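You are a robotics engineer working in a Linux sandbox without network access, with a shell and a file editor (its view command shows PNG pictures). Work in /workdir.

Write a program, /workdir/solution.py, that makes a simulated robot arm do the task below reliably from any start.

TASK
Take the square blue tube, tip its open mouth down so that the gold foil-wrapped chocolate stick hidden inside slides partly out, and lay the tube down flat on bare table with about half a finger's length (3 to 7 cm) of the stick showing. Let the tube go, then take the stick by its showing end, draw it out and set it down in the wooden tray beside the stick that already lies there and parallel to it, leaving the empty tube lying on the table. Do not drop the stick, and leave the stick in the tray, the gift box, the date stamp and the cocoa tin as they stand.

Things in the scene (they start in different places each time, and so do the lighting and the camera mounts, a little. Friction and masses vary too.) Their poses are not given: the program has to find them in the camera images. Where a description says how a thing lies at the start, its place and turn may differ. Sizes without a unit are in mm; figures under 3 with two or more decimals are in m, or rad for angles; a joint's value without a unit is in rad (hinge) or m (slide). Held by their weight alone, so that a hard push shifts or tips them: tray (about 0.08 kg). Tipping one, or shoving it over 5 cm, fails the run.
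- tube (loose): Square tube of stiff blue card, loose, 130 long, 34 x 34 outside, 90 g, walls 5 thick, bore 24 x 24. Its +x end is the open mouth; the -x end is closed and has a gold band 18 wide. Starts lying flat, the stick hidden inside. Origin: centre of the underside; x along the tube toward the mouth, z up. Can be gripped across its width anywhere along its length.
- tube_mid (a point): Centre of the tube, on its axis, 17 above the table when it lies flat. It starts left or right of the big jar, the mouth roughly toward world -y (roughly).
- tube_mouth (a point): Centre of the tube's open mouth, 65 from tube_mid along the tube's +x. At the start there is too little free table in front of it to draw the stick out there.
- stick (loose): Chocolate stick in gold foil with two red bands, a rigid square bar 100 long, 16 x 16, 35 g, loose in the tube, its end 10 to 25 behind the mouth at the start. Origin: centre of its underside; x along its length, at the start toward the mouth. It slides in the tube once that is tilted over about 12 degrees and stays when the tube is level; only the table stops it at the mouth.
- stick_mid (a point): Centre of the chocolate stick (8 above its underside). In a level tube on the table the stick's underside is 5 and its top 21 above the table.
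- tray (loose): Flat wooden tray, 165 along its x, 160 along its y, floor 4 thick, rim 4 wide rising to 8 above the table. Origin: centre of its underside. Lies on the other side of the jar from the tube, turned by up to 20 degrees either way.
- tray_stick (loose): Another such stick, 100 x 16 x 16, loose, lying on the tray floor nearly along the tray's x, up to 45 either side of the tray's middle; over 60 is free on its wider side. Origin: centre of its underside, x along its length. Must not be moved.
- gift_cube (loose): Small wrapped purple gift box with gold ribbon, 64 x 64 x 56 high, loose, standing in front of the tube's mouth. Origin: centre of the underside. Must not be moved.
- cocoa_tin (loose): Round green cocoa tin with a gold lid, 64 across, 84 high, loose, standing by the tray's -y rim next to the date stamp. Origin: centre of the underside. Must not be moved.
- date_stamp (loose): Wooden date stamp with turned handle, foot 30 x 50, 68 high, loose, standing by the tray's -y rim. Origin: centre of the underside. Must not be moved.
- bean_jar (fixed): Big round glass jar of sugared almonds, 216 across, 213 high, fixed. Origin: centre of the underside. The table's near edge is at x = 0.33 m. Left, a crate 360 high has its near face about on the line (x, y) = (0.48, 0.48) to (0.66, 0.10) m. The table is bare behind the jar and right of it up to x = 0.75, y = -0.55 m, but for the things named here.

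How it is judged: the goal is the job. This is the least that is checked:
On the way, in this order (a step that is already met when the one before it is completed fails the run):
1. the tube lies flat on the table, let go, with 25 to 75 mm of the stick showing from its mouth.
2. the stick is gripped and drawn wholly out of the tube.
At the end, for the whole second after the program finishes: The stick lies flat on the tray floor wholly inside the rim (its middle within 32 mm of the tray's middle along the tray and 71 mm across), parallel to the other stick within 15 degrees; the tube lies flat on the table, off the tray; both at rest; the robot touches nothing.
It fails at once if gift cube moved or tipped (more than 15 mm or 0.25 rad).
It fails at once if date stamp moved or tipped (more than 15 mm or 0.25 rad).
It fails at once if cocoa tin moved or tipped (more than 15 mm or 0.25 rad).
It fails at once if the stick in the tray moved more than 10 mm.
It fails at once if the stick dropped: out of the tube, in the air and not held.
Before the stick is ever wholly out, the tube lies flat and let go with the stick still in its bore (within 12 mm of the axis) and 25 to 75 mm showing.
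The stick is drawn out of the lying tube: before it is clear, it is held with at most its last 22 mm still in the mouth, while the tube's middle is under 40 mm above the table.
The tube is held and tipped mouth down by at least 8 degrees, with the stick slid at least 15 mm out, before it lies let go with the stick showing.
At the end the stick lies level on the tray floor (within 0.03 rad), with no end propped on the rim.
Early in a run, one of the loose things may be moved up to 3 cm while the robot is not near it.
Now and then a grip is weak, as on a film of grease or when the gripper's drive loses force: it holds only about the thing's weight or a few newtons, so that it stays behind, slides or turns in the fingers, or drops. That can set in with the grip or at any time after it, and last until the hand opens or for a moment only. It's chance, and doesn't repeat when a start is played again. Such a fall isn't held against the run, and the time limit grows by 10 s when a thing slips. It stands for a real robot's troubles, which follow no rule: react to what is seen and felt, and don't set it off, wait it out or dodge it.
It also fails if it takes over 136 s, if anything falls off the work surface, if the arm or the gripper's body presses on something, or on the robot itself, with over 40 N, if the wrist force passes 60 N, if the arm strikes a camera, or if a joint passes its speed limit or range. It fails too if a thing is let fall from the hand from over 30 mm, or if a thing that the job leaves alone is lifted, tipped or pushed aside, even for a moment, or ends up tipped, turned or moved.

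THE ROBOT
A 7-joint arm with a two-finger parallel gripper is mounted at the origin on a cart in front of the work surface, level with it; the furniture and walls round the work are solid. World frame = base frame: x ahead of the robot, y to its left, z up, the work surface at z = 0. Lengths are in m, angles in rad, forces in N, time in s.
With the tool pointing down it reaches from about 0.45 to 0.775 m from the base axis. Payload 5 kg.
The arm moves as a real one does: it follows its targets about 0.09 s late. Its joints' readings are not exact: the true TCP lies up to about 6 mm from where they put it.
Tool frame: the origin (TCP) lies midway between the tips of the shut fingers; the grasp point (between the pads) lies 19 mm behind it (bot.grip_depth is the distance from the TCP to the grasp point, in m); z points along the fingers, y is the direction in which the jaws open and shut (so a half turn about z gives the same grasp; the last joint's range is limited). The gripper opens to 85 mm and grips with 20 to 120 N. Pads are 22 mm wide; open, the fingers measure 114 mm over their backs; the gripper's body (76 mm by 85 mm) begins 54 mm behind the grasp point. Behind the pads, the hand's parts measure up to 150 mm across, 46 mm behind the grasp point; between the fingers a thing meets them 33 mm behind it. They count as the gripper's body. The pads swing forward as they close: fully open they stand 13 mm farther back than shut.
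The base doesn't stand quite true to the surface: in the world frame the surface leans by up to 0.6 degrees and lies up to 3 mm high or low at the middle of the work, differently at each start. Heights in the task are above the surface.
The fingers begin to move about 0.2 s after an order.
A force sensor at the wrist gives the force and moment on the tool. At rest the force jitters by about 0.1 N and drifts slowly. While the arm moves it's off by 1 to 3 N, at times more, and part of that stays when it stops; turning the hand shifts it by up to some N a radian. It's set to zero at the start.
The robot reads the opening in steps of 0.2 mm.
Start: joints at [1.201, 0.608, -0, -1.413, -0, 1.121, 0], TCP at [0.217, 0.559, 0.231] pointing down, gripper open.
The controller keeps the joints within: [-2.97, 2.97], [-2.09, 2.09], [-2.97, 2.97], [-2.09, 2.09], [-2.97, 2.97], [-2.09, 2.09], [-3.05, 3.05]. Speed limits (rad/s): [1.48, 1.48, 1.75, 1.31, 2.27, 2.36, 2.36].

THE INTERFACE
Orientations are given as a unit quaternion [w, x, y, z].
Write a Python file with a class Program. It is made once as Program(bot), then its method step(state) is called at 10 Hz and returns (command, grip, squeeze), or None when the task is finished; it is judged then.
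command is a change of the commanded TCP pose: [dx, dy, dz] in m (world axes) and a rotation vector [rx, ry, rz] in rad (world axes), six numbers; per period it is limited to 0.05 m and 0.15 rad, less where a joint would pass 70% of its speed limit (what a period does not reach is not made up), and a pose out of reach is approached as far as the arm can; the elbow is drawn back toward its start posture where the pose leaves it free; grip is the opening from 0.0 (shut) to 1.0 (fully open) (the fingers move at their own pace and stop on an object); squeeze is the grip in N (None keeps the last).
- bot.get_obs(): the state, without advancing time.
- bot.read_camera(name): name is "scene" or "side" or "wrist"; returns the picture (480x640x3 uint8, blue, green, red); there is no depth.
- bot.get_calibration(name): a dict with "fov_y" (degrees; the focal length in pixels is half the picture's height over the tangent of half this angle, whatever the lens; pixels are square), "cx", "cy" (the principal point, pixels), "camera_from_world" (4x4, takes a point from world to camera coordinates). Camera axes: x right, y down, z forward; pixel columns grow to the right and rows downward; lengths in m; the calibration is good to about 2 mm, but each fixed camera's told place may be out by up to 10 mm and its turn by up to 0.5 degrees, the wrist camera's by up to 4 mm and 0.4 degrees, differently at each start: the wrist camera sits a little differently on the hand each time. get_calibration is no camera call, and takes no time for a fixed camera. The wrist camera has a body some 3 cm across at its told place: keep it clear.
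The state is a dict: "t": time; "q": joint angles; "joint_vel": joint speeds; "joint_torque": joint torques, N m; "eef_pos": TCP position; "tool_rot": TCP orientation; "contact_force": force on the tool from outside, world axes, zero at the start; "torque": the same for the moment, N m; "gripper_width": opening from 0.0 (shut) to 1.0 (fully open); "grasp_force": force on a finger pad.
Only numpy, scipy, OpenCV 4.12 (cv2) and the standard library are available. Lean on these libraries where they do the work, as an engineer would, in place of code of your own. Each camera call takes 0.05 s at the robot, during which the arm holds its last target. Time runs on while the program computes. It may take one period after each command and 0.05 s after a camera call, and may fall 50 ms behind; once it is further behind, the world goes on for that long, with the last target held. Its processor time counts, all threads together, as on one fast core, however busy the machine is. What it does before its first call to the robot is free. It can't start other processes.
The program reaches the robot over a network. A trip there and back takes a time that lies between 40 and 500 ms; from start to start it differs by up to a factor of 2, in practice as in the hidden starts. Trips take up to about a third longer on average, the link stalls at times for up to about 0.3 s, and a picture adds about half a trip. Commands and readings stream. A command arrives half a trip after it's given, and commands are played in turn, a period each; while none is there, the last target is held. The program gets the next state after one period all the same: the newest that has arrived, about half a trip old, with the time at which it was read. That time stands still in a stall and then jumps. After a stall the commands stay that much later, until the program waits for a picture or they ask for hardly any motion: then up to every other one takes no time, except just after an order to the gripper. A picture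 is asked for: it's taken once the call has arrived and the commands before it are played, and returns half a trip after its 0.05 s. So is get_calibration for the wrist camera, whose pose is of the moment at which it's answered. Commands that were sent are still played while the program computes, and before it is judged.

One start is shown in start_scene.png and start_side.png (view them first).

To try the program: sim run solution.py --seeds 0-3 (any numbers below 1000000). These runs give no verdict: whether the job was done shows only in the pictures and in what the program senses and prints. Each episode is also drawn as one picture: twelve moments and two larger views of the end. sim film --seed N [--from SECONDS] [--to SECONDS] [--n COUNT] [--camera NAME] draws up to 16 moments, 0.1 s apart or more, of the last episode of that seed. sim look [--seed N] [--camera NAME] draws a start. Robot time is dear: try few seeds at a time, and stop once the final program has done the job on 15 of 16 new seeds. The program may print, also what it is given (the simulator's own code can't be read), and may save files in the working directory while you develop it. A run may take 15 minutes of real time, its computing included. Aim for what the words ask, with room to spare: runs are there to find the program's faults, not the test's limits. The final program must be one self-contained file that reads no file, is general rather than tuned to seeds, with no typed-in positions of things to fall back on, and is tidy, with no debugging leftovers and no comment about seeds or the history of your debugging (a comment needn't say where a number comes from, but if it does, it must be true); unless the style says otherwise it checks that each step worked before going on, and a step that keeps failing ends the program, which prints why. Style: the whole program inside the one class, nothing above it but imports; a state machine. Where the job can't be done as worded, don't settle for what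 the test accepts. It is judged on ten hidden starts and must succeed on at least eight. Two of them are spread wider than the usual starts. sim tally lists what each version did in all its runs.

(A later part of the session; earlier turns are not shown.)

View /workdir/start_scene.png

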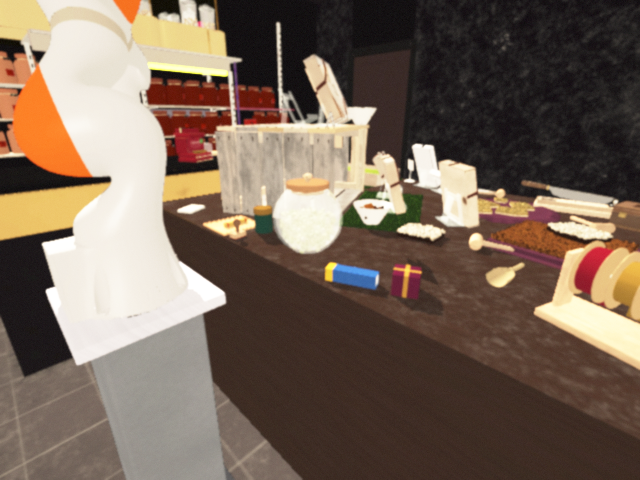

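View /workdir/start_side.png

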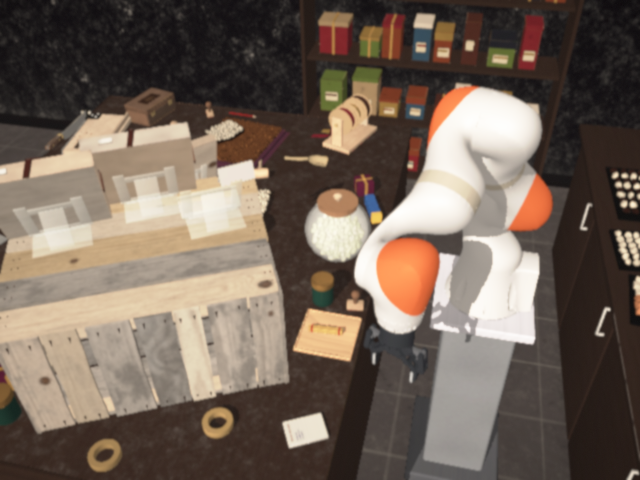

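```bash
cd /workdir; cat > solution.py <<'E'
import itertools
from types import SimpleNamespace

import cv2
import numpy as np
from scipy.ndimage import map_coordinates, uniform_filter1d
from scipy.optimize import least_squares
from scipy.spatial.transform import Rotation


class Program:
    """Tips a chocolate stick partly out of its tube, draws it out and lays it in the tray.

    A state machine: each state is a generator that yields one command per period and
    returns the next state. Poses are 4x4 matrices; units are m, rad, N and s.
    """

    class Stop(Exception):
        """The job cannot go on."""

    class Lost(Exception):
        """The thing in the hand has gone."""

    class Blocked(Exception):
        """The hand met something that it should not press on."""

    # The things: boxes are (low corner, high corner) in the thing's own frame.
    TUBE_WIDTH, MOUTH, WALL = 0.034, 0.065, 0.005
    STICK_WIDTH, STICK_END, BAND = 0.016, 0.050, 0.039
    TUBE_BLUE = ((-0.047, -0.017, 0.0), (0.065, 0.017, 0.034))
    STICK_BOX = ((-0.050, -0.008, 0.0), (0.050, 0.008, 0.016))
    TRAY_BOX = ((-0.0825, -0.080, 0.0), (0.0825, 0.080, 0.008))
    TRAY_INSIDE, TRAY_FLOOR = (0.0785, 0.076), 0.004
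    JAR_RADIUS, JAR_HEIGHT = 0.108, 0.213
    TIN_RADIUS, TIN_HEIGHT = 0.032, 0.084

    # The furniture, as the task gives it.
    CRATE_FACE, CRATE_HEIGHT = np.array([[0.48, 0.48], [0.66, 0.10]]), 0.36
    BARE_X, BARE_Y_MIN = (0.33, 0.75), -0.55

    # The robot.
    PERIOD = 0.1
    SHOULDER, UPPER_ARM, FOREARM, HAND = 0.36, 0.42, 0.40, 0.30
    JOINT_SPEEDS = 0.55 * np.array([1.48, 1.48, 1.31, 2.36, 2.36])  # joints 1, 2, 4, 6, 7
    STROKE = 0.085
    DOWN = np.diag([1.0, -1.0, -1.0, 1.0])

    # The method.
    SHOW, SHOW_RANGE = 0.044, (0.034, 0.066)
    TILTS = np.radians([23, 31, 39])
    TUBE_GAP, STICK_GAP, RELEASE_GAP = 0.058, 0.036, 0.023
    SQUEEZE = 25.0
    TOUCH_FORCE, BLOCK_FORCE = 2.0, 25.0
    MAX_VISITS = 6

    def __init__(self, bot):
        self.bot = bot
        self.obs = bot.get_obs()
        self.target = self.tool()
        lens = bot.get_calibration("wrist")
        self.focal = 240 / np.tan(np.radians(lens["fov_y"]) / 2)
        self.centre = np.array([lens["cx"], lens["cy"]])
        self.mount = np.linalg.inv(np.array(lens["camera_from_world"]) @ self.target)
        self.gap = self.STROKE
        self.obstacles = {}
        along = self.CRATE_FACE[1] - self.CRATE_FACE[0]
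        self.crate = self.pose(*self.CRATE_FACE[0], yaw=np.arctan2(along[1], along[0]))
        self.note("crate", self.crate @ self.pose(0.26, 0.2), self.CRATE_HEIGHT, (0.26, 0.2))
        self.tube = self.stick = self.tray = self.tray_stick = self.site = None
        self.held = None  # "tube" or "stick"
        self.in_hand = None  # its pose in the tool frame
        self.showing = 0.0
        self.tipped = self.drawn = False
        self.machine = self.run()

    def step(self, state):
        self.obs = state
        command = next(self.machine, None)
        if command is None:
            return None
        return command, self.gap / self.STROKE, self.SQUEEZE

    def run(self):
        state, visits = self.survey, {}
        while state is not None:
            name = state.__name__
            visits[name] = visits.get(name, 0) + 1
            try:
                if visits[name] > self.MAX_VISITS:
                    raise self.Stop("this step keeps failing")
                state = yield from state()
            except self.Lost:
                self.say(f"{name}: the {self.held} has left the fingers")
                state = self.back_off
            except self.Blocked:
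                self.say(f"{name}: the hand met something")
                state = self.back_off
            except self.Stop as why:
                self.say(f"stopped in {name}: {why}")
                state = None

    def say(self, text):
        print(f"[{self.obs['t']:5.1f} s] {text}")

    # ------------------------------------------------------------------ states

    def survey(self):
        """Look over the table from left to right and note where everything is."""
        self.tube = None
        for x, y in ((0.38, 0.26), (0.44, -0.04), (0.48, -0.36)):
            yield from self.move(self.pose(x, y, 0.36, pitch=-0.2) @ self.DOWN)
            view = self.look()
            tube = self.see_tube(view)
            self.tube = self.tube if tube is None else tube
            self.see_tray(view)
            self.see_jar(view)
            self.see_gift(view)
        missing = [name for name in ("jar", "tray", "tray_stick") if name not in self.obstacles]
        missing += ["tube"] * (self.tube is None)
        if missing:
            self.say(f"not seen: {', '.join(missing)}")
            return self.survey
        return self.inspect_tube

    def inspect_tube(self):
        """Measure the lying tube from close by, and how much of the stick shows."""
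        self.obstacles.pop("tube", None)
        self.gap = self.TUBE_GAP
        yield from self.travel(self.tube_grasp() @ self.pose(z=-0.11))
        view = self.look()
        tube = self.see_tube(view)
        if tube is None:
            return self.search
        moved = np.linalg.norm(tube[:2, 3] - self.tube[:2, 3])
        self.tube = tube
        if moved > 0.035:
            return self.inspect_tube
        self.showing = self.see_showing(view)
        self.say(f"the tube lies with {1000 * self.showing:.0f} mm of the stick showing")
        shows_well = self.SHOW_RANGE[0] <= self.showing <= self.SHOW_RANGE[1]
        if self.tipped and shows_well and self.room_to_draw(tube[None])[0] > 0.005:
            return self.grip_stick_end
        return self.grip_tube

    def grip_tube(self):
        grasp = self.tube_grasp()
        self.in_hand = np.linalg.inv(grasp) @ self.tube
        self.site = self.choose_site()
        yield from self.move(grasp @ self.pose(z=-0.06), grasp, speed=0.12)
        yield from self.close("tube")
        self.see_held(self.look())
        return self.carry_tube

    def carry_tube(self):
        """Bring the tube, level, to the chosen site and rest it on the table there."""
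        yield from self.move(self.pose(z=0.025) @ self.target, speed=0.1)
        if self.see_held(self.look()):
            self.site = self.tube
            return self.put_tube_back
        yield from self.travel(self.holding_at(self.pose(z=0.03) @ self.site), speed=0.28, ramp=7)
        if self.see_held(self.look()):
            return self.put_tube_back
        yield from self.touch_down(self.holding_at(self.site), 0.010)
        if self.see_held(self.look()):
            return self.release_tube
        return self.tip_tube

    def put_tube_back(self):
        """The tube has shifted in the fingers: set it down level, to be taken afresh."""
        yield from self.touch_down(self.holding_at(self.site), 0.010)
        return self.release_tube

    def tip_tube(self):
        """Swing the tube about the spot where the table is to stop the stick, and back."""
        flat = self.level(self.target @ self.in_hand)
        start = max(self.showing, self.SHOW)

        def swing(first, last, showing):
            return [self.holding_at(flat @ self.tipped_pose(tilt, showing))
                    for tilt in np.linspace(first, last, 16)]

        tilt = 0.0
        for steeper in self.TILTS:
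            yield from self.move(*swing(tilt, steeper, start), spin=0.22)
            yield from self.wait(0.3)
            tilt = steeper
            if start == self.SHOW and self.see_stick_out(self.look()):
                break
        self.tipped = True
        yield from self.move(*swing(tilt, 0.0, self.SHOW), speed=0.04, spin=0.25)
        return self.release_tube

    def release_tube(self):
        self.tube = self.level(self.target @ self.in_hand)
        yield from self.open(self.TUBE_GAP)
        return self.inspect_tube

    def grip_stick_end(self):
        """Take the showing end with the camera over the tube, so that it sees the drawn stick."""
        end = self.MOUTH + self.showing
        self.stick = self.tube @ self.pose(end - self.STICK_END, z=self.WALL, yaw=np.pi)
        on_table = self.tube @ self.pose(self.MOUTH + 0.020, yaw=np.pi) @ self.DOWN
        self.gap = self.STICK_GAP
        yield from self.travel(self.pose(z=0.06) @ on_table)
        yield from self.touch_down(on_table, 0.006)
        self.stick[2, 3] += self.correct_height(on_table)
        yield from self.move(self.pose(z=self.WALL + 0.0025) @ self.target)
        self.in_hand = np.linalg.inv(self.target) @ self.stick
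        yield from self.close("stick")
        return self.draw_stick

    def draw_stick(self):
        pull = 2 * self.STICK_END - self.showing + 0.018
        eased = self.pose(z=0.0015) @ self.target
        yield from self.move(eased, eased @ self.pose(-pull), speed=0.07)
        view = self.look()
        slipped = self.see_held(view)
        inner_end = np.linalg.inv(self.tube) @ self.target @ self.in_hand @ self.pose(self.STICK_END)
        if inner_end[0, 3] < self.MOUTH + 0.003:
            raise self.Stop("not clear")
        self.drawn = True
        self.note("tube", self.tube, self.TUBE_WIDTH, (self.MOUTH, self.TUBE_WIDTH / 2))
        return self.carry_stick

    def carry_stick(self):
        """Bring the stick to the tray, and measure the tray again in case it was moved."""
        yaw = self.heading(self.holding_at(self.choose_slot()))
        beside = self.pose(*self.tray[:2, 3], 0.23, yaw) @ self.pose(-0.02, 0.10) @ self.DOWN
        yield from self.travel(self.off_crate(beside))
        view = self.look()
        self.see_held(view)
        self.see_tray(view)
        return self.place_stick

    def place_stick(self):
        slot = self.choose_slot()
        yield from self.travel(self.holding_at(self.pose(z=0.04) @ slot))
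        self.see_held(self.look())
        yield from self.touch_down(self.holding_at(slot), 0.006)
        self.stick = slot
        yield from self.open(self.RELEASE_GAP)
        return self.check_result

    def check_result(self):
        yield from self.move(self.pose(z=0.17) @ self.target, speed=0.15)
        view = self.look()
        for stick in self.see_sticks(view, self.tray[2, 3] + self.TRAY_FLOOR):
            self.say(f"{self.coordinates(np.linalg.inv(self.tray) @ stick @ self.DOWN).round(4)}")
        return None

    def back_off(self):
        raise self.Stop("todo")
        yield

    def search(self):
        raise self.Stop("todo")
        yield

    # ---------------------------------------------------------------- planning

    def note(self, name, pose, height, half=(0.0, 0.0), radius=0.0):
        """Record an obstacle: an upright prism over a rectangle grown by a radius."""
        self.obstacles[name] = (np.linalg.inv(pose), np.array(half), radius, height)

    def clearance(self, poses, balls, names=None):
        """For each pose, the least gap between balls (x, y, z, r) fixed to it and the obstacles."""
        points = self.apply(poses, balls[:, :3])
        least = np.full(len(poses), np.inf)
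        for name, (inverse, half, radius, height) in self.obstacles.items():
            if names is None or name in names:
                local = self.apply(inverse, points)
                over = np.abs(local[..., :2]) - half
                side = np.linalg.norm(over.clip(0), axis=-1) + over.max(-1).clip(None, 0) - radius
                above = local[..., 2] - height
                gap = np.where(above > 0, np.hypot(side.clip(0), above), side)
                least = np.minimum(least, (gap - balls[:, 3]).min(-1))
        return least

    def hand_balls(self, gap):
        """The fingers, their links, the gripper's body, the camera and the wrist, as balls."""
        balls = [(0, 0, -0.115, 0.05), (0, 0, -0.22, 0.06), (0, 0, -self.HAND, 0.08),
                 (*self.mount[:3, 3], 0.025)]
        for side, x in itertools.product((-1, 1), (-0.006, 0.006)):
            balls += [(x, side * (gap / 2 + 0.004), -0.004, 0.005),
                      (x, side * (gap / 2 + 0.007), -0.016, 0.008),
                      (x, side * (gap / 2 + 0.021), -0.054, 0.012),
                      (x, side * (gap / 4 + 0.038), -0.073, 0.012),
                      (x, side * 0.055, -0.092, 0.012)]
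        return np.array(balls)

    def reachable(self, tools):
        wrist = tools[:, :3, 3] - self.HAND * tools[:, :3, 2]
        span = np.linalg.norm(wrist - (0, 0, self.SHOULDER), axis=1)
        twist = self.wrap(self.heading(tools) - np.arctan2(wrist[:, 1], wrist[:, 0]))
        return (span > 0.43) & (span < 0.775) & (np.abs(twist) < 2.8)

    def hand_room(self, tools, gap, names=None):
        """The hand's clearance at each pose; very negative where the arm cannot get there."""
        return np.where(self.reachable(tools), self.clearance(tools, self.hand_balls(gap), names), -1.0)

    def tube_grasp(self):
        """A grip just ahead of the balance point, leaning only as far as the crate or jar demands."""
        leans = np.array(list(itertools.product(np.radians([0, 5, 10, 15, 20, -10, -20]),
                                                np.radians([0, -2, 2, -4, 4]))))
        tools = (self.tube @ self.pose(0.010, z=0.020, pitch=leans[:, 0], roll=leans[:, 1])
                 @ self.DOWN @ self.pose(z=0.012))
        room = self.hand_room(tools, self.TUBE_GAP, ("crate", "jar", "gift", "tin"))
        best = np.argmax(np.minimum(room, 0.015) - np.abs(leans) @ (0.03, 0.2))
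        if room[best] < -0.012:
            raise self.Stop("the hand cannot get at the tube where it lies")
        return tools[best]

    def tipped_pose(self, tilt, showing):
        """The tube tilted so that a stick showing this much just meets the table.

        The pose is relative to the tube lying flat. At small tilts the mouth rests on the table.
        """
        lift = max(showing * np.sin(tilt) - self.WALL * np.cos(tilt), 0.01 * tilt)
        back = showing * (1 - np.cos(tilt)) - self.WALL * np.sin(tilt)
        return self.pose(self.MOUTH + back, z=lift, pitch=tilt) @ self.pose(-self.MOUTH)

    def room_to_draw(self, tubes):
        """Free space round each tube pose, the stick's way out and the hand that draws it."""
        lane = np.array([(x, 0, 0, 0.02) for x in np.linspace(-0.055, 0.175, 8)])
        room = self.clearance(tubes, lane)
        for x in (0.085, 0.165):
            hand = tubes @ self.pose(x, yaw=np.pi) @ self.DOWN
            room = np.minimum(room, self.hand_room(hand, self.STICK_GAP))
        return room

    def choose_site(self):
        """The roomiest pose for the tube on the bare table; among roomy ones, the nearest."""
        x, y, yaw = (grid.ravel() for grid in np.meshgrid(
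            np.arange(0.42, 0.73, 0.015), np.arange(-0.46, -0.05, 0.02),
            np.radians(np.arange(-150, -40, 12))))
        sites = self.pose(x, y, self.tube[2, 3].clip(-0.008, 0.008), yaw)
        ends = self.apply(sites, np.array([(-self.MOUTH, 0, 0), (0.19, 0, 0)]))
        bare = ((ends[..., 0] > self.BARE_X[0] + 0.07) & (ends[..., 0] < self.BARE_X[1] - 0.025)
                & (ends[..., 1] > self.BARE_Y_MIN + 0.03))
        sites = sites[bare.all(1)]
        room = self.room_to_draw(sites)
        sites, room = sites[room > 0], room[room > 0]
        for tilt in (0.0, self.TILTS[1]):
            hand = self.holding_at(sites @ self.tipped_pose(tilt, self.SHOW))
            room = np.minimum(room, self.hand_room(hand, self.TUBE_GAP))
        if not np.any(room > 0.005):
            raise self.Stop("there is no room on the table to draw the stick")
        way = np.linalg.norm(sites[:, :2, 3] - self.tube[:2, 3], axis=1)
        turn = np.abs(self.wrap(self.heading(sites) - self.heading(self.tube)))
        return sites[np.argmax(np.minimum(room, 0.055) - 0.02 * way - 0.002 * turn)]

    def rim_margin(self, sticks):
        """How far each stick pose is inside the tray's rim."""
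        corners = self.apply(np.linalg.inv(self.tray) @ sticks, self.corners(self.STICK_BOX))
        return (self.TRAY_INSIDE - np.abs(corners[..., :2])).min((-1, -2))

    def choose_slot(self):
        """A pose beside the tray's stick that leaves the most room for the stick and the hand."""
        spacing = np.arange(0.034, 0.054, 0.002)
        x, y, yaw = (grid.ravel() for grid in np.meshgrid(
            np.arange(-0.028, 0.03, 0.004), np.r_[spacing, -spacing], (0.0, np.pi)))
        slots = self.tray_stick @ self.pose(x, y, yaw=yaw)
        tools = slots @ self.pose(-self.in_hand[0, 3], z=0.002) @ self.DOWN
        low = self.hand_room(tools, self.RELEASE_GAP, ("tray_stick", "left_rim", "right_rim"))
        tall = self.hand_room(tools, self.RELEASE_GAP, ("tin", "stamp", "crate", "jar"))
        rooms = np.array([low, 0.7 * tall, 0.7 * self.rim_margin(slots)])
        cost = np.exp(-rooms.clip(-0.05) / 0.004).sum(0)
        cost += 2 * np.abs(x) + 2 * np.abs(y) + 0.03 * np.abs(self.heading(tools))
        best = np.argmin(cost)
        if rooms[:, best].min() < -0.004:
            raise self.Stop("there is no room for the hand in the tray")
        return slots[best]

    def holding_at(self, thing):
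        """The tool pose that brings the held thing to this pose."""
        return thing @ np.linalg.inv(self.in_hand)

    def off_crate(self, tool):
        """The pose, moved away from the crate's face if the hand could not turn freely there."""
        excess = max(self.apply(np.linalg.inv(self.crate), tool[None, :3, 3])[0, 1] + 0.12, 0.0)
        return self.pose(*(-excess * self.crate[:3, 1])) @ tool

    # ------------------------------------------------------------------ motion

    def tool(self):
        tool = self.pose(*self.obs["eef_pos"])
        tool[:3, :3] = Rotation.from_quat(self.obs["tool_rot"], scalar_first=True).as_matrix()
        return tool

    def command(self, tool):
        change = self.difference(tool, self.target)
        self.target = tool
        return change

    def wait(self, seconds):
        for _ in range(round(seconds / self.PERIOD)):
            yield np.zeros(6)

    def path(self, tools, steps=20):
        """Coordinates along the straight legs between tool poses."""
        knots = [self.coordinates(tool) for tool in tools]
        return np.vstack([np.linspace(a, b, steps) for a, b in zip(knots, knots[1:])])

    def joints(self, path):
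        """Rough angles of joints 1, 2, 4, 6 and 7 along a path, for pacing it."""
        fingers = -self.pose(*path.T)[:, :3, 2]
        wrist = path[:, :3] - self.HAND * fingers - (0, 0, self.SHOULDER)
        span = np.linalg.norm(wrist, axis=1)
        upper, fore = self.UPPER_ARM, self.FOREARM
        base = np.arctan2(wrist[:, 1], wrist[:, 0])
        elbow = np.arccos(np.clip((span**2 - upper**2 - fore**2) / (2 * upper * fore), -1, 1))
        shoulder = np.arccos(wrist[:, 2] / span) - np.arcsin(fore * np.sin(elbow) / span)
        outward = np.arcsin(fingers[:, 0] * np.cos(base) + fingers[:, 1] * np.sin(base))
        return np.c_[base, shoulder, elbow, shoulder + elbow + outward, base - path[:, 3]]

    def move(self, *tools, speed=0.35, spin=1.3, ramp=4):
        """Move smoothly through the poses, watching grip and force, and wait for the arm to arrive."""
        for _ in range(3):
            path = self.path([self.target, *tools])
            legs = np.diff(path, axis=0)
            needs = np.c_[np.linalg.norm(legs[:, :3], axis=1) / speed,
                          np.linalg.norm(legs[:, 3:], axis=1) / spin,
                          np.abs(np.diff(self.joints(path), axis=0)) / self.JOINT_SPEEDS]
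            clock = np.r_[0, np.cumsum(needs.max(1) + 1e-9)]
            ticks = np.linspace(0, clock[-1], int(np.ceil(clock[-1] / self.PERIOD)) + 1)
            timed = np.column_stack([np.interp(ticks, clock, column) for column in path.T])
            timed = np.pad(timed, ((0, ramp - 1), (0, 0)), mode="edge")
            timed = uniform_filter1d(timed, ramp, axis=0, mode="nearest", origin=(ramp - 1) // 2)
            for tool in self.pose(*timed[1:].T) @ self.DOWN:
                yield self.command(tool)
                self.watch()
            for _ in range(15):
                error = self.difference(self.target, self.tool())
                if np.linalg.norm(error[:3]) < 0.0006 and np.linalg.norm(error[3:]) < 0.004:
                    return
                yield np.zeros(6)
                self.watch()
            if np.linalg.norm(error[:3]) < 0.002 and np.linalg.norm(error[3:]) < 0.01:
                self.target = self.tool()
                return
            self.target, tools = self.tool(), tools[-1:]
        raise self.Stop("the arm does not get to its target")

    def watch(self):
        if self.held and self.width() < self.STICK_WIDTH / 2:
            raise self.Lost
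        if np.linalg.norm(self.obs["contact_force"]) > self.BLOCK_FORCE:
            raise self.Blocked

    def travel(self, goal, **pace):
        """Go up, across and down to the goal, no higher than the things on the way demand."""
        balls = self.hand_balls(self.gap)
        if self.held:
            load = self.apply(self.in_hand, np.array([(x, 0, 0.01) for x in (-0.05, 0, 0.05)]))
            balls = np.vstack([balls, np.c_[load, np.full(3, 0.03)]])
        stops = [self.target, goal]
        start, end = self.coordinates(self.target), self.coordinates(goal)
        corner_y = self.CRATE_FACE[1, 1] - 0.1
        if (start[1] - corner_y) * (end[1] - corner_y) < 0:
            passing = start + (end - start) * (corner_y - start[1]) / (end[1] - start[1])
            stops.insert(1, self.off_crate(self.pose(*passing) @ self.DOWN))
        things = set(self.obstacles) - {"crate"}
        for height in np.arange(0.07, 0.30, 0.02):
            route = [self.pose(z=max(height - stop[2, 3], 0)) @ stop for stop in stops]
            if self.clearance(self.pose(*self.path(route).T) @ self.DOWN, balls, things).min() > 0.035:
                break
        yield from self.move(*route, goal, **pace)

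    def touch_down(self, expected, doubt):
        """Creep down through the expected pose until contact is felt, and rest there."""
        above = self.pose(z=doubt) @ expected
        lined_up = self.pose(z=max(self.target[2, 3] - above[2, 3], 0)) @ above
        yield from self.move(lined_up, above, speed=0.08)
        forces = [self.obs["contact_force"][2]] * 4
        while self.target[2, 3] > expected[2, 3] - 0.02:
            seen = self.obs["t"]
            yield self.command(self.pose(z=-0.0005) @ self.target)
            while self.obs["t"] == seen:
                yield np.zeros(6)
            forces.append(self.obs["contact_force"][2])
            if forces[-1] - np.median(forces[-10:-2]) > self.TOUCH_FORCE:
                rise = self.obs["eef_pos"][2] + 0.0002 - self.target[2, 3]
                yield self.command(self.pose(z=rise) @ self.target)
                yield from self.wait(0.5)
                return
        raise self.Stop("no surface was felt under the hand")

    def correct_height(self, expected):
        """The fingertips rest on a surface: make the camera agree with them about its height."""
        error = self.target[2, 3] - expected[2, 3]
        self.mount[2, 3] -= error
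        return error

    def width(self):
        return self.obs["gripper_width"] * self.STROKE

    def close(self, thing):
        """Shut the fingers and check that they stop at the thing's width."""
        self.gap, self.held = 0.0, thing
        size = self.TUBE_WIDTH if thing == "tube" else self.STICK_WIDTH
        for _ in range(25):
            before, seen = self.width(), self.obs["t"]
            yield np.zeros(6)
            still = self.obs["t"] > seen and abs(self.width() - before) < 0.0003
            if still and abs(self.width() - size) < 0.004:
                return
            self.watch()
        raise self.Lost

    def open(self, gap):
        self.gap, self.held = gap, None
        for _ in range(25):
            yield np.zeros(6)
            if self.width() > gap - 0.002:
                return
        raise self.Stop("the fingers do not open")

    # ------------------------------------------------------------------ vision

    def look(self):
        """A wrist picture, taken at rest, with its camera pose and colour masks."""
        image = self.bot.read_camera("wrist")
        hue, sat, val = cv2.split(cv2.cvtColor(cv2.GaussianBlur(image, (3, 3), 0), cv2.COLOR_BGR2HSV))
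        view = SimpleNamespace(
            image=image, camera=self.target @ self.mount,
            blue=(hue > 85) & (hue < 122) & (sat > 80) & (val > 35),
            red=((hue < 8) | (hue > 176)) & (sat > 165) & (val > 60),
            gold=(hue > 15) & (hue < 35) & (sat > 110) & (val > 55),
            wood=(hue > 14) & (hue < 35) & (sat > 45) & (val > 70),
            purple=(hue > 150) & (hue < 174) & (sat > 130) & (val > 40),
            pale=(sat < 50) & (val > 110),
            hidden=np.zeros(hue.shape, np.uint8))
        view.hidden[440:] = 1
        inner = self.width() / 2 - 0.003
        for side in (-1, 1):
            finger = [(x, side * y, z) for x in (-0.014, 0.015) for y, z in (
                (inner, 0.0), (inner + 0.02, 0.0), (inner, -0.05), (inner + 0.06, -0.05))]
            self.hide(view, self.apply(self.target, np.array(finger)))
        return view

    def hide(self, view, points):
        cv2.fillConvexPoly(view.hidden, cv2.convexHull(self.project(view, points).astype(np.int32)), 1)

    def project(self, view, points):
        local = self.apply(np.linalg.inv(view.camera), points)
        return self.centre + self.focal * local[..., :2] / local[..., 2:].clip(1e-3)

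    def on_plane(self, view, pixels, height):
        """The world points at this height that the pixels show."""
        pixels = np.reshape(pixels, (-1, 2))
        rays = np.c_[(pixels - self.centre) / self.focal, np.ones(len(pixels))] @ view.camera[:3, :3].T
        return view.camera[:3, 3] + rays * (height - view.camera[2, 3]) / rays[:, 2:]

    @staticmethod
    def sample(image, pixels, outside=0.0):
        return map_coordinates(image, [pixels[..., 1], pixels[..., 0]], np.float32, order=1, cval=outside)

    def share(self, view, mask, pose, xs, ys, z):
        """The share of a grid of points, in the pose's frame, that falls on the mask."""
        points = self.apply(pose, np.array(list(itertools.product(xs, ys, [z]))))
        return self.sample(mask, self.project(view, points)).mean()

    @staticmethod
    def blobs(mask, least):
        """Outlines of the mask's patches, largest first."""
        found, _ = cv2.findContours(mask.astype(np.uint8), cv2.RETR_EXTERNAL, cv2.CHAIN_APPROX_NONE)
        return sorted((c[:, 0] for c in found if cv2.contourArea(c) >= least), key=cv2.contourArea, reverse=True)

    def outline(self, view, pose, box, no_rear):
        """Points on the box's silhouette, in its frame, and their outward directions in the picture."""
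        box = np.array(box)
        eye = (np.linalg.inv(pose) @ view.camera)[:3, 3]
        facing = np.array([eye < box[0], eye > box[1]])
        facing[0, 0] &= not no_rear
        points, normals = [], []
        for axis, i, j in itertools.product(range(3), (0, 1), (0, 1)):
            a, b = (axis + 1) % 3, (axis + 2) % 3
            if facing[i, a] != facing[j, b]:
                edge = np.zeros((max(int(np.ptp(box[:, axis]) / 0.003), 4), 3))
                edge[:, axis] = np.linspace(*box[:, axis], len(edge) + 2)[1:-1]
                edge[:, a], edge[:, b] = box[i, a], box[j, b]
                inside = edge[0].copy()
                across = b if facing[i, a] else a
                inside[across] = box[:, across].mean()
                first, last, inner = self.project(view, self.apply(pose, np.array([edge[0], edge[-1], inside])))
                normal = (last - first)[::-1] * (1, -1) / (np.linalg.norm(last - first) + 1e-9)
                points.append(edge)
                normals.append(np.tile(normal * np.sign(normal @ (first - inner)), (len(edge), 1)))
        return np.vstack(points), np.vstack(normals)

    def fit_box(self, view, mask, pose, box, free, no_rear=False):
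        """Refine the free coordinates of a box's pose until its silhouette lies on the mask's edge.

        Returns the pose and the share of the silhouette in view that agrees with the picture.
        """
        for reach in (24, 12, 5, 3):
            points, normals = self.outline(view, pose, box, no_rear)
            pixels = self.project(view, self.apply(pose, points))
            in_view = self.sample(view.hidden, pixels, outside=1.0) == 0
            offsets = np.arange(-reach, reach + 0.1, 0.5)
            lines = pixels[:, None] + offsets[:, None] * normals[:, None]
            inside = self.sample(mask, lines, outside=np.nan)
            drop = np.nan_to_num(inside[:, :-2] - inside[:, 2:])
            found = in_view & (drop.max(1) > 0.4)
            if found.sum() < 12:
                return pose, 0.0
            if reach > 3:
                shift = offsets[1:-1][np.argmin(np.abs(offsets[1:-1]) + 100 * (drop <= 0.4), axis=1)]
            else:
                colours = np.stack([self.sample(plane, lines) for plane in cv2.split(view.image)], -1)
                weight = ((colours[:, :-2] - colours[:, 2:])**2).sum(-1)**2 + 1e-9
                shift = weight @ offsets[1:-1] / weight.sum(1)
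            edges = pixels + shift[:, None] * normals

            def moved(change):
                return pose @ self.pose(**dict(zip(free, change)))

            def misses(change):
                return ((self.project(view, self.apply(moved(change), points)) - edges) * normals).sum(1)[found]

            fit = least_squares(lambda change: np.r_[misses(change), 10 * change], np.zeros(len(free)),
                                loss="soft_l1", f_scale=reach / 8, x_scale="jac", max_nfev=12)
            agreement = np.sum(np.abs(misses(fit.x)) < 1.5) / in_view.sum()
            pose = moved(fit.x)
        return pose, agreement

    def see_tube(self, view):
        """The pose of the lying tube, or None."""
        for blob in self.blobs(view.blue, 800):
            middle, sides, angle = cv2.minAreaRect(self.on_plane(view, blob, 0.028)[:, :2].astype(np.float32))
            if not (0.08 < max(sides) < 0.16 and 0.025 < min(sides) < 0.07):
                continue
            yaw = np.radians(angle + 90 * (sides[1] > sides[0]))
            ways = [self.pose(*middle, yaw=yaw + turn) @ self.pose(-0.009) for turn in (0, np.pi)]
            guess = max(ways, key=lambda way: self.share(
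                view, view.gold, way, np.linspace(-0.066, -0.046, 6), np.linspace(-0.014, 0.014, 8), 0.034))
            tube, agreement = self.fit_box(view, view.blue, guess, self.TUBE_BLUE, ("x", "y", "z", "yaw"), True)
            if agreement > 0.6 and abs(tube[2, 3]) < 0.025:
                return tube
        return None

    def see_bands(self, view, height):
        """World points of the red bands on sticks whose top is at this height."""
        bands = []
        for blob in self.blobs(view.red & (view.hidden == 0), 12):
            middle, sides, _ = cv2.minAreaRect(self.on_plane(view, blob, height)[:, :2].astype(np.float32))
            if 0.010 < max(sides) < 0.030 and min(sides) < 0.013:
                moments = cv2.moments(blob)
                bands.append(self.on_plane(view, np.array([moments["m10"], moments["m01"]]) / moments["m00"], height)[0])
        return np.reshape(bands, (-1, 3))

    def see_showing(self, view):
        """The length of stick outside the lying tube's mouth."""
        top = self.tube[2, 3] + self.WALL + self.STICK_WIDTH
        bands = self.apply(np.linalg.inv(self.tube), self.see_bands(view, top))
        ahead = [x - self.MOUTH for x, y, _ in bands if abs(y) < 0.02 and 0 < x - self.MOUTH < 0.12]
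        return max(ahead) + self.STICK_END - self.BAND if ahead else 0.0

    def see_stick_out(self, view):
        """Whether the stick has come out of the held tube's mouth."""
        return self.share(view, view.gold | view.red, self.target @ self.in_hand,
                          self.MOUTH + np.linspace(0.012, 0.026, 6), (-0.003, 0.003), 0.021) > 0.7

    def see_sticks(self, view, floor):
        """Poses of the sticks lying at this height: pairs of red bands with gold between them."""
        sticks = []
        for a, b in itertools.combinations(self.see_bands(view, floor + self.STICK_WIDTH), 2):
            stick = self.pose(*(a + b)[:2] / 2, floor, np.arctan2(*(b - a)[1::-1]))
            if (abs(np.linalg.norm(b - a) - 2 * self.BAND) < 0.007 and
                    self.share(view, view.wood, stick, np.linspace(-0.03, 0.03, 9), [0], 0.016) > 0.8):
                # A band's side face shows too, which draws its middle toward the camera.
                eye = (np.linalg.inv(stick) @ view.camera)[:3, 3]
                sticks.append(stick @ self.pose(y=-self.STICK_WIDTH / 2 * eye[1] / eye[2]))
        return sticks

    def see_held(self, view):
        """Measure the held thing's pose in the hand; returns whether it has slipped."""
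        tube = self.held == "tube"
        mask, box = (view.blue, self.TUBE_BLUE) if tube else (view.gold | view.red, self.STICK_BOX)
        seen, agreement = self.fit_box(view, mask, self.target @ self.in_hand, box, ("x", "y", "z", "pitch"), tube)
        in_hand = np.linalg.inv(self.target) @ seen
        change = self.difference(in_hand, self.in_hand)
        self.say(f"held {change.round(4)} {agreement:.2f}")
        self.hide(view, self.apply(seen, self.corners(np.array(box) + [[-0.003], [0.003]])))
        if agreement > 0.6:
            self.mount[1, 3] -= in_hand[1, 3]
            in_hand[1, 3] = 0.0
            self.in_hand = in_hand
        return False

    def plan_view(self, view, mask, frame, xs, ys):
        """The mask resampled on a grid in the frame's x-y plane, and that grid."""
        grid = np.stack(np.meshgrid(xs, ys, [0.0], indexing="ij"), -1)[:, :, 0]
        return self.sample(mask & (view.hidden == 0), self.project(view, self.apply(frame, grid))), grid

    def see_tray(self, view):
        """Note the tray, the stick in it and the things by its rim; returns whether they were seen."""
        cell = 0.004
        plan, grid = self.plan_view(view, view.wood, self.pose(z=0.006),
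                                    np.arange(0.25, 0.75, cell), np.arange(-0.65, 0.55, cell))
        x, y = np.mgrid[-32:33, -32:33] * cell
        matches = []
        for yaw in np.radians(np.arange(-40, 41, 5)):
            out = np.maximum(np.abs(x * np.cos(yaw) + y * np.sin(yaw)) - self.TRAY_BOX[1][0],
                             np.abs(y * np.cos(yaw) - x * np.sin(yaw)) - self.TRAY_BOX[1][1])
            score = cv2.filter2D(plan, -1, (2.0 * (out < 0) - (out < 0.012)) / np.sum(out < 0))
            matches.append((score.max(), *grid.reshape(-1, 3)[score.argmax()], yaw))
        score, *guess = max(matches)
        if score < 0.6:
            return False
        tray, agreement = self.fit_box(view, view.wood, self.pose(*guess), self.TRAY_BOX, ("x", "y", "z", "yaw"))
        sticks = [stick for stick in self.see_sticks(view, tray[2, 3] + self.TRAY_FLOOR)
                  if np.linalg.norm(stick[:2, 3] - tray[:2, 3]) < 0.075]
        if agreement < 0.5 or abs(tray[2, 3]) > 0.025 or len(sticks) != 1:
            return False
        self.tray, self.tray_stick = tray, sticks[0]
        self.note("tray", tray, 0.008, self.TRAY_BOX[1][:2])
        self.note("left_rim", tray @ self.pose(y=0.078), 0.008, (0.0825, 0.002))
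        self.note("right_rim", tray @ self.pose(y=-0.078), 0.008, (0.0825, 0.002))
        self.note("tray_stick", sticks[0], self.STICK_WIDTH, self.STICK_BOX[1][:2])
        # The stamp is not sought: the whole strip where it may stand is kept clear.
        self.note("stamp", tray @ self.pose(y=-0.125), 0.068, (0.0825, 0.035))
        self.see_tin(view)
        return True

    def see_tin(self, view):
        """Note the tin by its gold lid, beside the tray."""
        cell = 0.002
        self.hide(view, self.apply(self.tray, self.corners(self.TRAY_BOX)))
        plan, grid = self.plan_view(view, view.gold, self.tray @ self.pose(z=self.TIN_HEIGHT),
                                    np.arange(-0.15, 0.15, cell), np.arange(-0.22, -0.05, cell))
        out = np.hypot(*np.mgrid[-20:21, -20:21]) * cell - self.TIN_RADIUS
        score = cv2.filter2D(plan, -1, (2.0 * (out < 0) - (out < 0.006)) / np.sum(out < 0))
        if score.max() > 0.6:
            tin = self.tray @ self.pose(*grid.reshape(-1, 3)[score.argmax()])
            self.note("tin", tin, self.TIN_HEIGHT, radius=self.TIN_RADIUS)
        elif "tin" not in self.obstacles:
            self.note("tin", self.tray @ self.pose(y=-0.12), self.TIN_HEIGHT, (0.06, 0.0), self.TIN_RADIUS)

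    def see_jar(self, view):
        """Note the jar by its pale, round belly."""
        for blob in self.blobs(view.pale, 3000):
            rim = self.on_plane(view, cv2.convexHull(blob), 0.1)[:, :2].astype(np.float32)
            middle, radius = cv2.minEnclosingCircle(rim)
            if abs(radius - self.JAR_RADIUS) < 0.015 and cv2.contourArea(rim) > 0.75 * np.pi * radius**2:
                self.note("jar", self.pose(*middle), self.JAR_HEIGHT, radius=self.JAR_RADIUS)

    def see_gift(self, view):
        """Note the gift box by its purple paper, the ribbon closed over."""
        paper = cv2.morphologyEx(view.purple.astype(np.uint8), cv2.MORPH_CLOSE, np.ones((21, 21)))
        for blob in self.blobs(paper, 1500):
            middle, radius = cv2.minEnclosingCircle(self.on_plane(view, blob, 0.04)[:, :2].astype(np.float32))
            if 0.03 < radius < 0.07 and middle[0] < self.BARE_X[1]:
                self.note("gift", self.pose(*middle), 0.056, radius=0.047)
                return

    # ---------------------------------------------------------------- geometry

    @staticmethod
    def pose(x=0.0, y=0.0, z=0.0, yaw=0.0, pitch=0.0, roll=0.0):
        """A pose, or a stack of poses if any argument is an array. Positive pitch dips the x axis."""
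        values = np.stack(np.broadcast_arrays(x, y, z, yaw, pitch, roll), -1).astype(float)
        pose = np.zeros(values.shape[:-1] + (4, 4))
        pose[..., :3, :3] = Rotation.from_euler("ZYX", values[..., 3:]).as_matrix()
        pose[..., :3, 3] = values[..., :3]
        pose[..., 3, 3] = 1.0
        return pose

    def coordinates(self, tool):
        """x, y, z, yaw, pitch and roll of a tool pose, the yaw on the turn that the last joint allows."""
        yaw, pitch, roll = Rotation.from_matrix((tool @ self.DOWN)[:3, :3]).as_euler("ZYX")
        bearing = np.arctan2(tool[1, 3], tool[0, 3])
        return np.r_[tool[:3, 3], bearing + self.wrap(yaw - bearing), pitch, roll]

    def level(self, pose):
        return self.pose(*pose[:3, 3], self.heading(pose))

    @staticmethod
    def difference(pose, origin):
        """The shift and rotation vector, in the parent's axes, that take origin to pose."""
        turn = Rotation.from_matrix(pose[:3, :3] @ origin[:3, :3].T)
        return np.r_[pose[:3, 3] - origin[:3, 3], turn.as_rotvec()]

    @staticmethod
    def apply(pose, points):
        return points @ np.swapaxes(pose[..., :3, :3], -1, -2) + pose[..., None, :3, 3]

    @staticmethod
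    def corners(box):
        return np.array(list(itertools.product(*zip(*box))))

    @staticmethod
    def heading(pose):
        return np.arctan2(pose[..., 1, 0], pose[..., 0, 0])

    @staticmethod
    def wrap(angle):
        return (angle + np.pi) % (2 * np.pi) - np.pi
E
cat > off.py <<'E'
import pickle,glob,time,numpy as np,cv2
from solution import Program
np.set_printoptions(precision=4,suppress=True,linewidth=150)
class B:
    def __init__(s,r): s.r=r
    def get_obs(s): return s.r[3]
    def get_calibration(s,n): return s.r[2]
    def read_camera(s,n): return s.r[1]
if __name__=='__main__':
  for f in sorted(glob.glob('d/survey*')):
    print(f)
    for r in pickle.load(open(f,'rb'))[2:]:
        p=Program(B(r)); fb=p.fit_box
        def g(*a):
            o=fb(*a); print('     fit',p.coordinates(o[0]@p.DOWN)[:4],round(o[1],2)); return o
        p.fit_box=g
        t=time.process_time(); v=p.look(); tb=p.see_tube(v); p.see_tray(v);p.see_jar(v);p.see_gift(v)
        print('  ',round(time.process_time()-t,2),tb is not None,{k:(np.linalg.inv(o[0])[:2,3]) for k,o in p.obstacles.items() if k in('jar','gift','tin','tray_stick')})
E
python3 off.py
```

```text
d/survey_44581.pk
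     fit [ 0.432   0.2122  0.0017 -0.245 ] 1.0
   0.09 False {'tray_stick': array([0.4387, 0.2321]), 'tin': array([0.4029, 0.0958])}
     fit [ 0.4336  0.2148  0.0013 -0.2436] 1.0
   0.09 False {'tray_stick': array([0.4402, 0.2342]), 'tin': array([0.4556, 0.063 ])}
   0.06 False {}
   0.06 False {}
d/survey_45625.pk
     fit [ 0.4638  0.3065  0.0021 -1.872 ] 0.98
   0.08 True {'gift': array([0.4136, 0.1909])}
     fit [ 0.464   0.3278 -0.0303 -1.8646] 0.82
   0.08 False {'gift': array([0.4114, 0.1732])}
   0.06 False {}
   0.06 False {}
d/survey_45631.pk
     fit [ 0.4695  0.3048  0.0028 -1.7731] 1.0
   0.08 True {'gift': array([0.446 , 0.1874])}
     fit [ 0.4721  0.3139 -0.0054 -1.7687] 0.9
   0.09 True {'gift': array([0.4397, 0.1712])}
     fit [ 0.4911 -0.3424 -0.0004 -0.3227] 0.99
   0.09 False {'tray_stick': array([ 0.492 , -0.3512]), 'tin': array([ 0.453 , -0.4562])}
     fit [ 0.4914 -0.3419  0.0007 -0.3212] 1.0
   0.08 False {'tray_stick': array([ 0.4921, -0.3509]), 'tin': array([ 0.4535, -0.4558])}
d/survey_46006.pk
     fit [ 0.4502  0.2341  0.0011 -0.0706] 0.98
   0.08 False {'tray_stick': array([0.455 , 0.2157]), 'tin': array([0.4417, 0.1144])}
     fit [ 0.4508  0.2357  0.0036 -0.0703] 0.92
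   0.08 False {'tray_stick': array([0.4555, 0.2174]), 'tin': array([0.4869, 0.0928])}
     fit [ 0.5195 -0.306   0.0002 -1.06  ] 0.98
   0.07 True {}
     fit [ 0.518  -0.3068  0.     -1.0495] 0.97
   0.08 True {}
```

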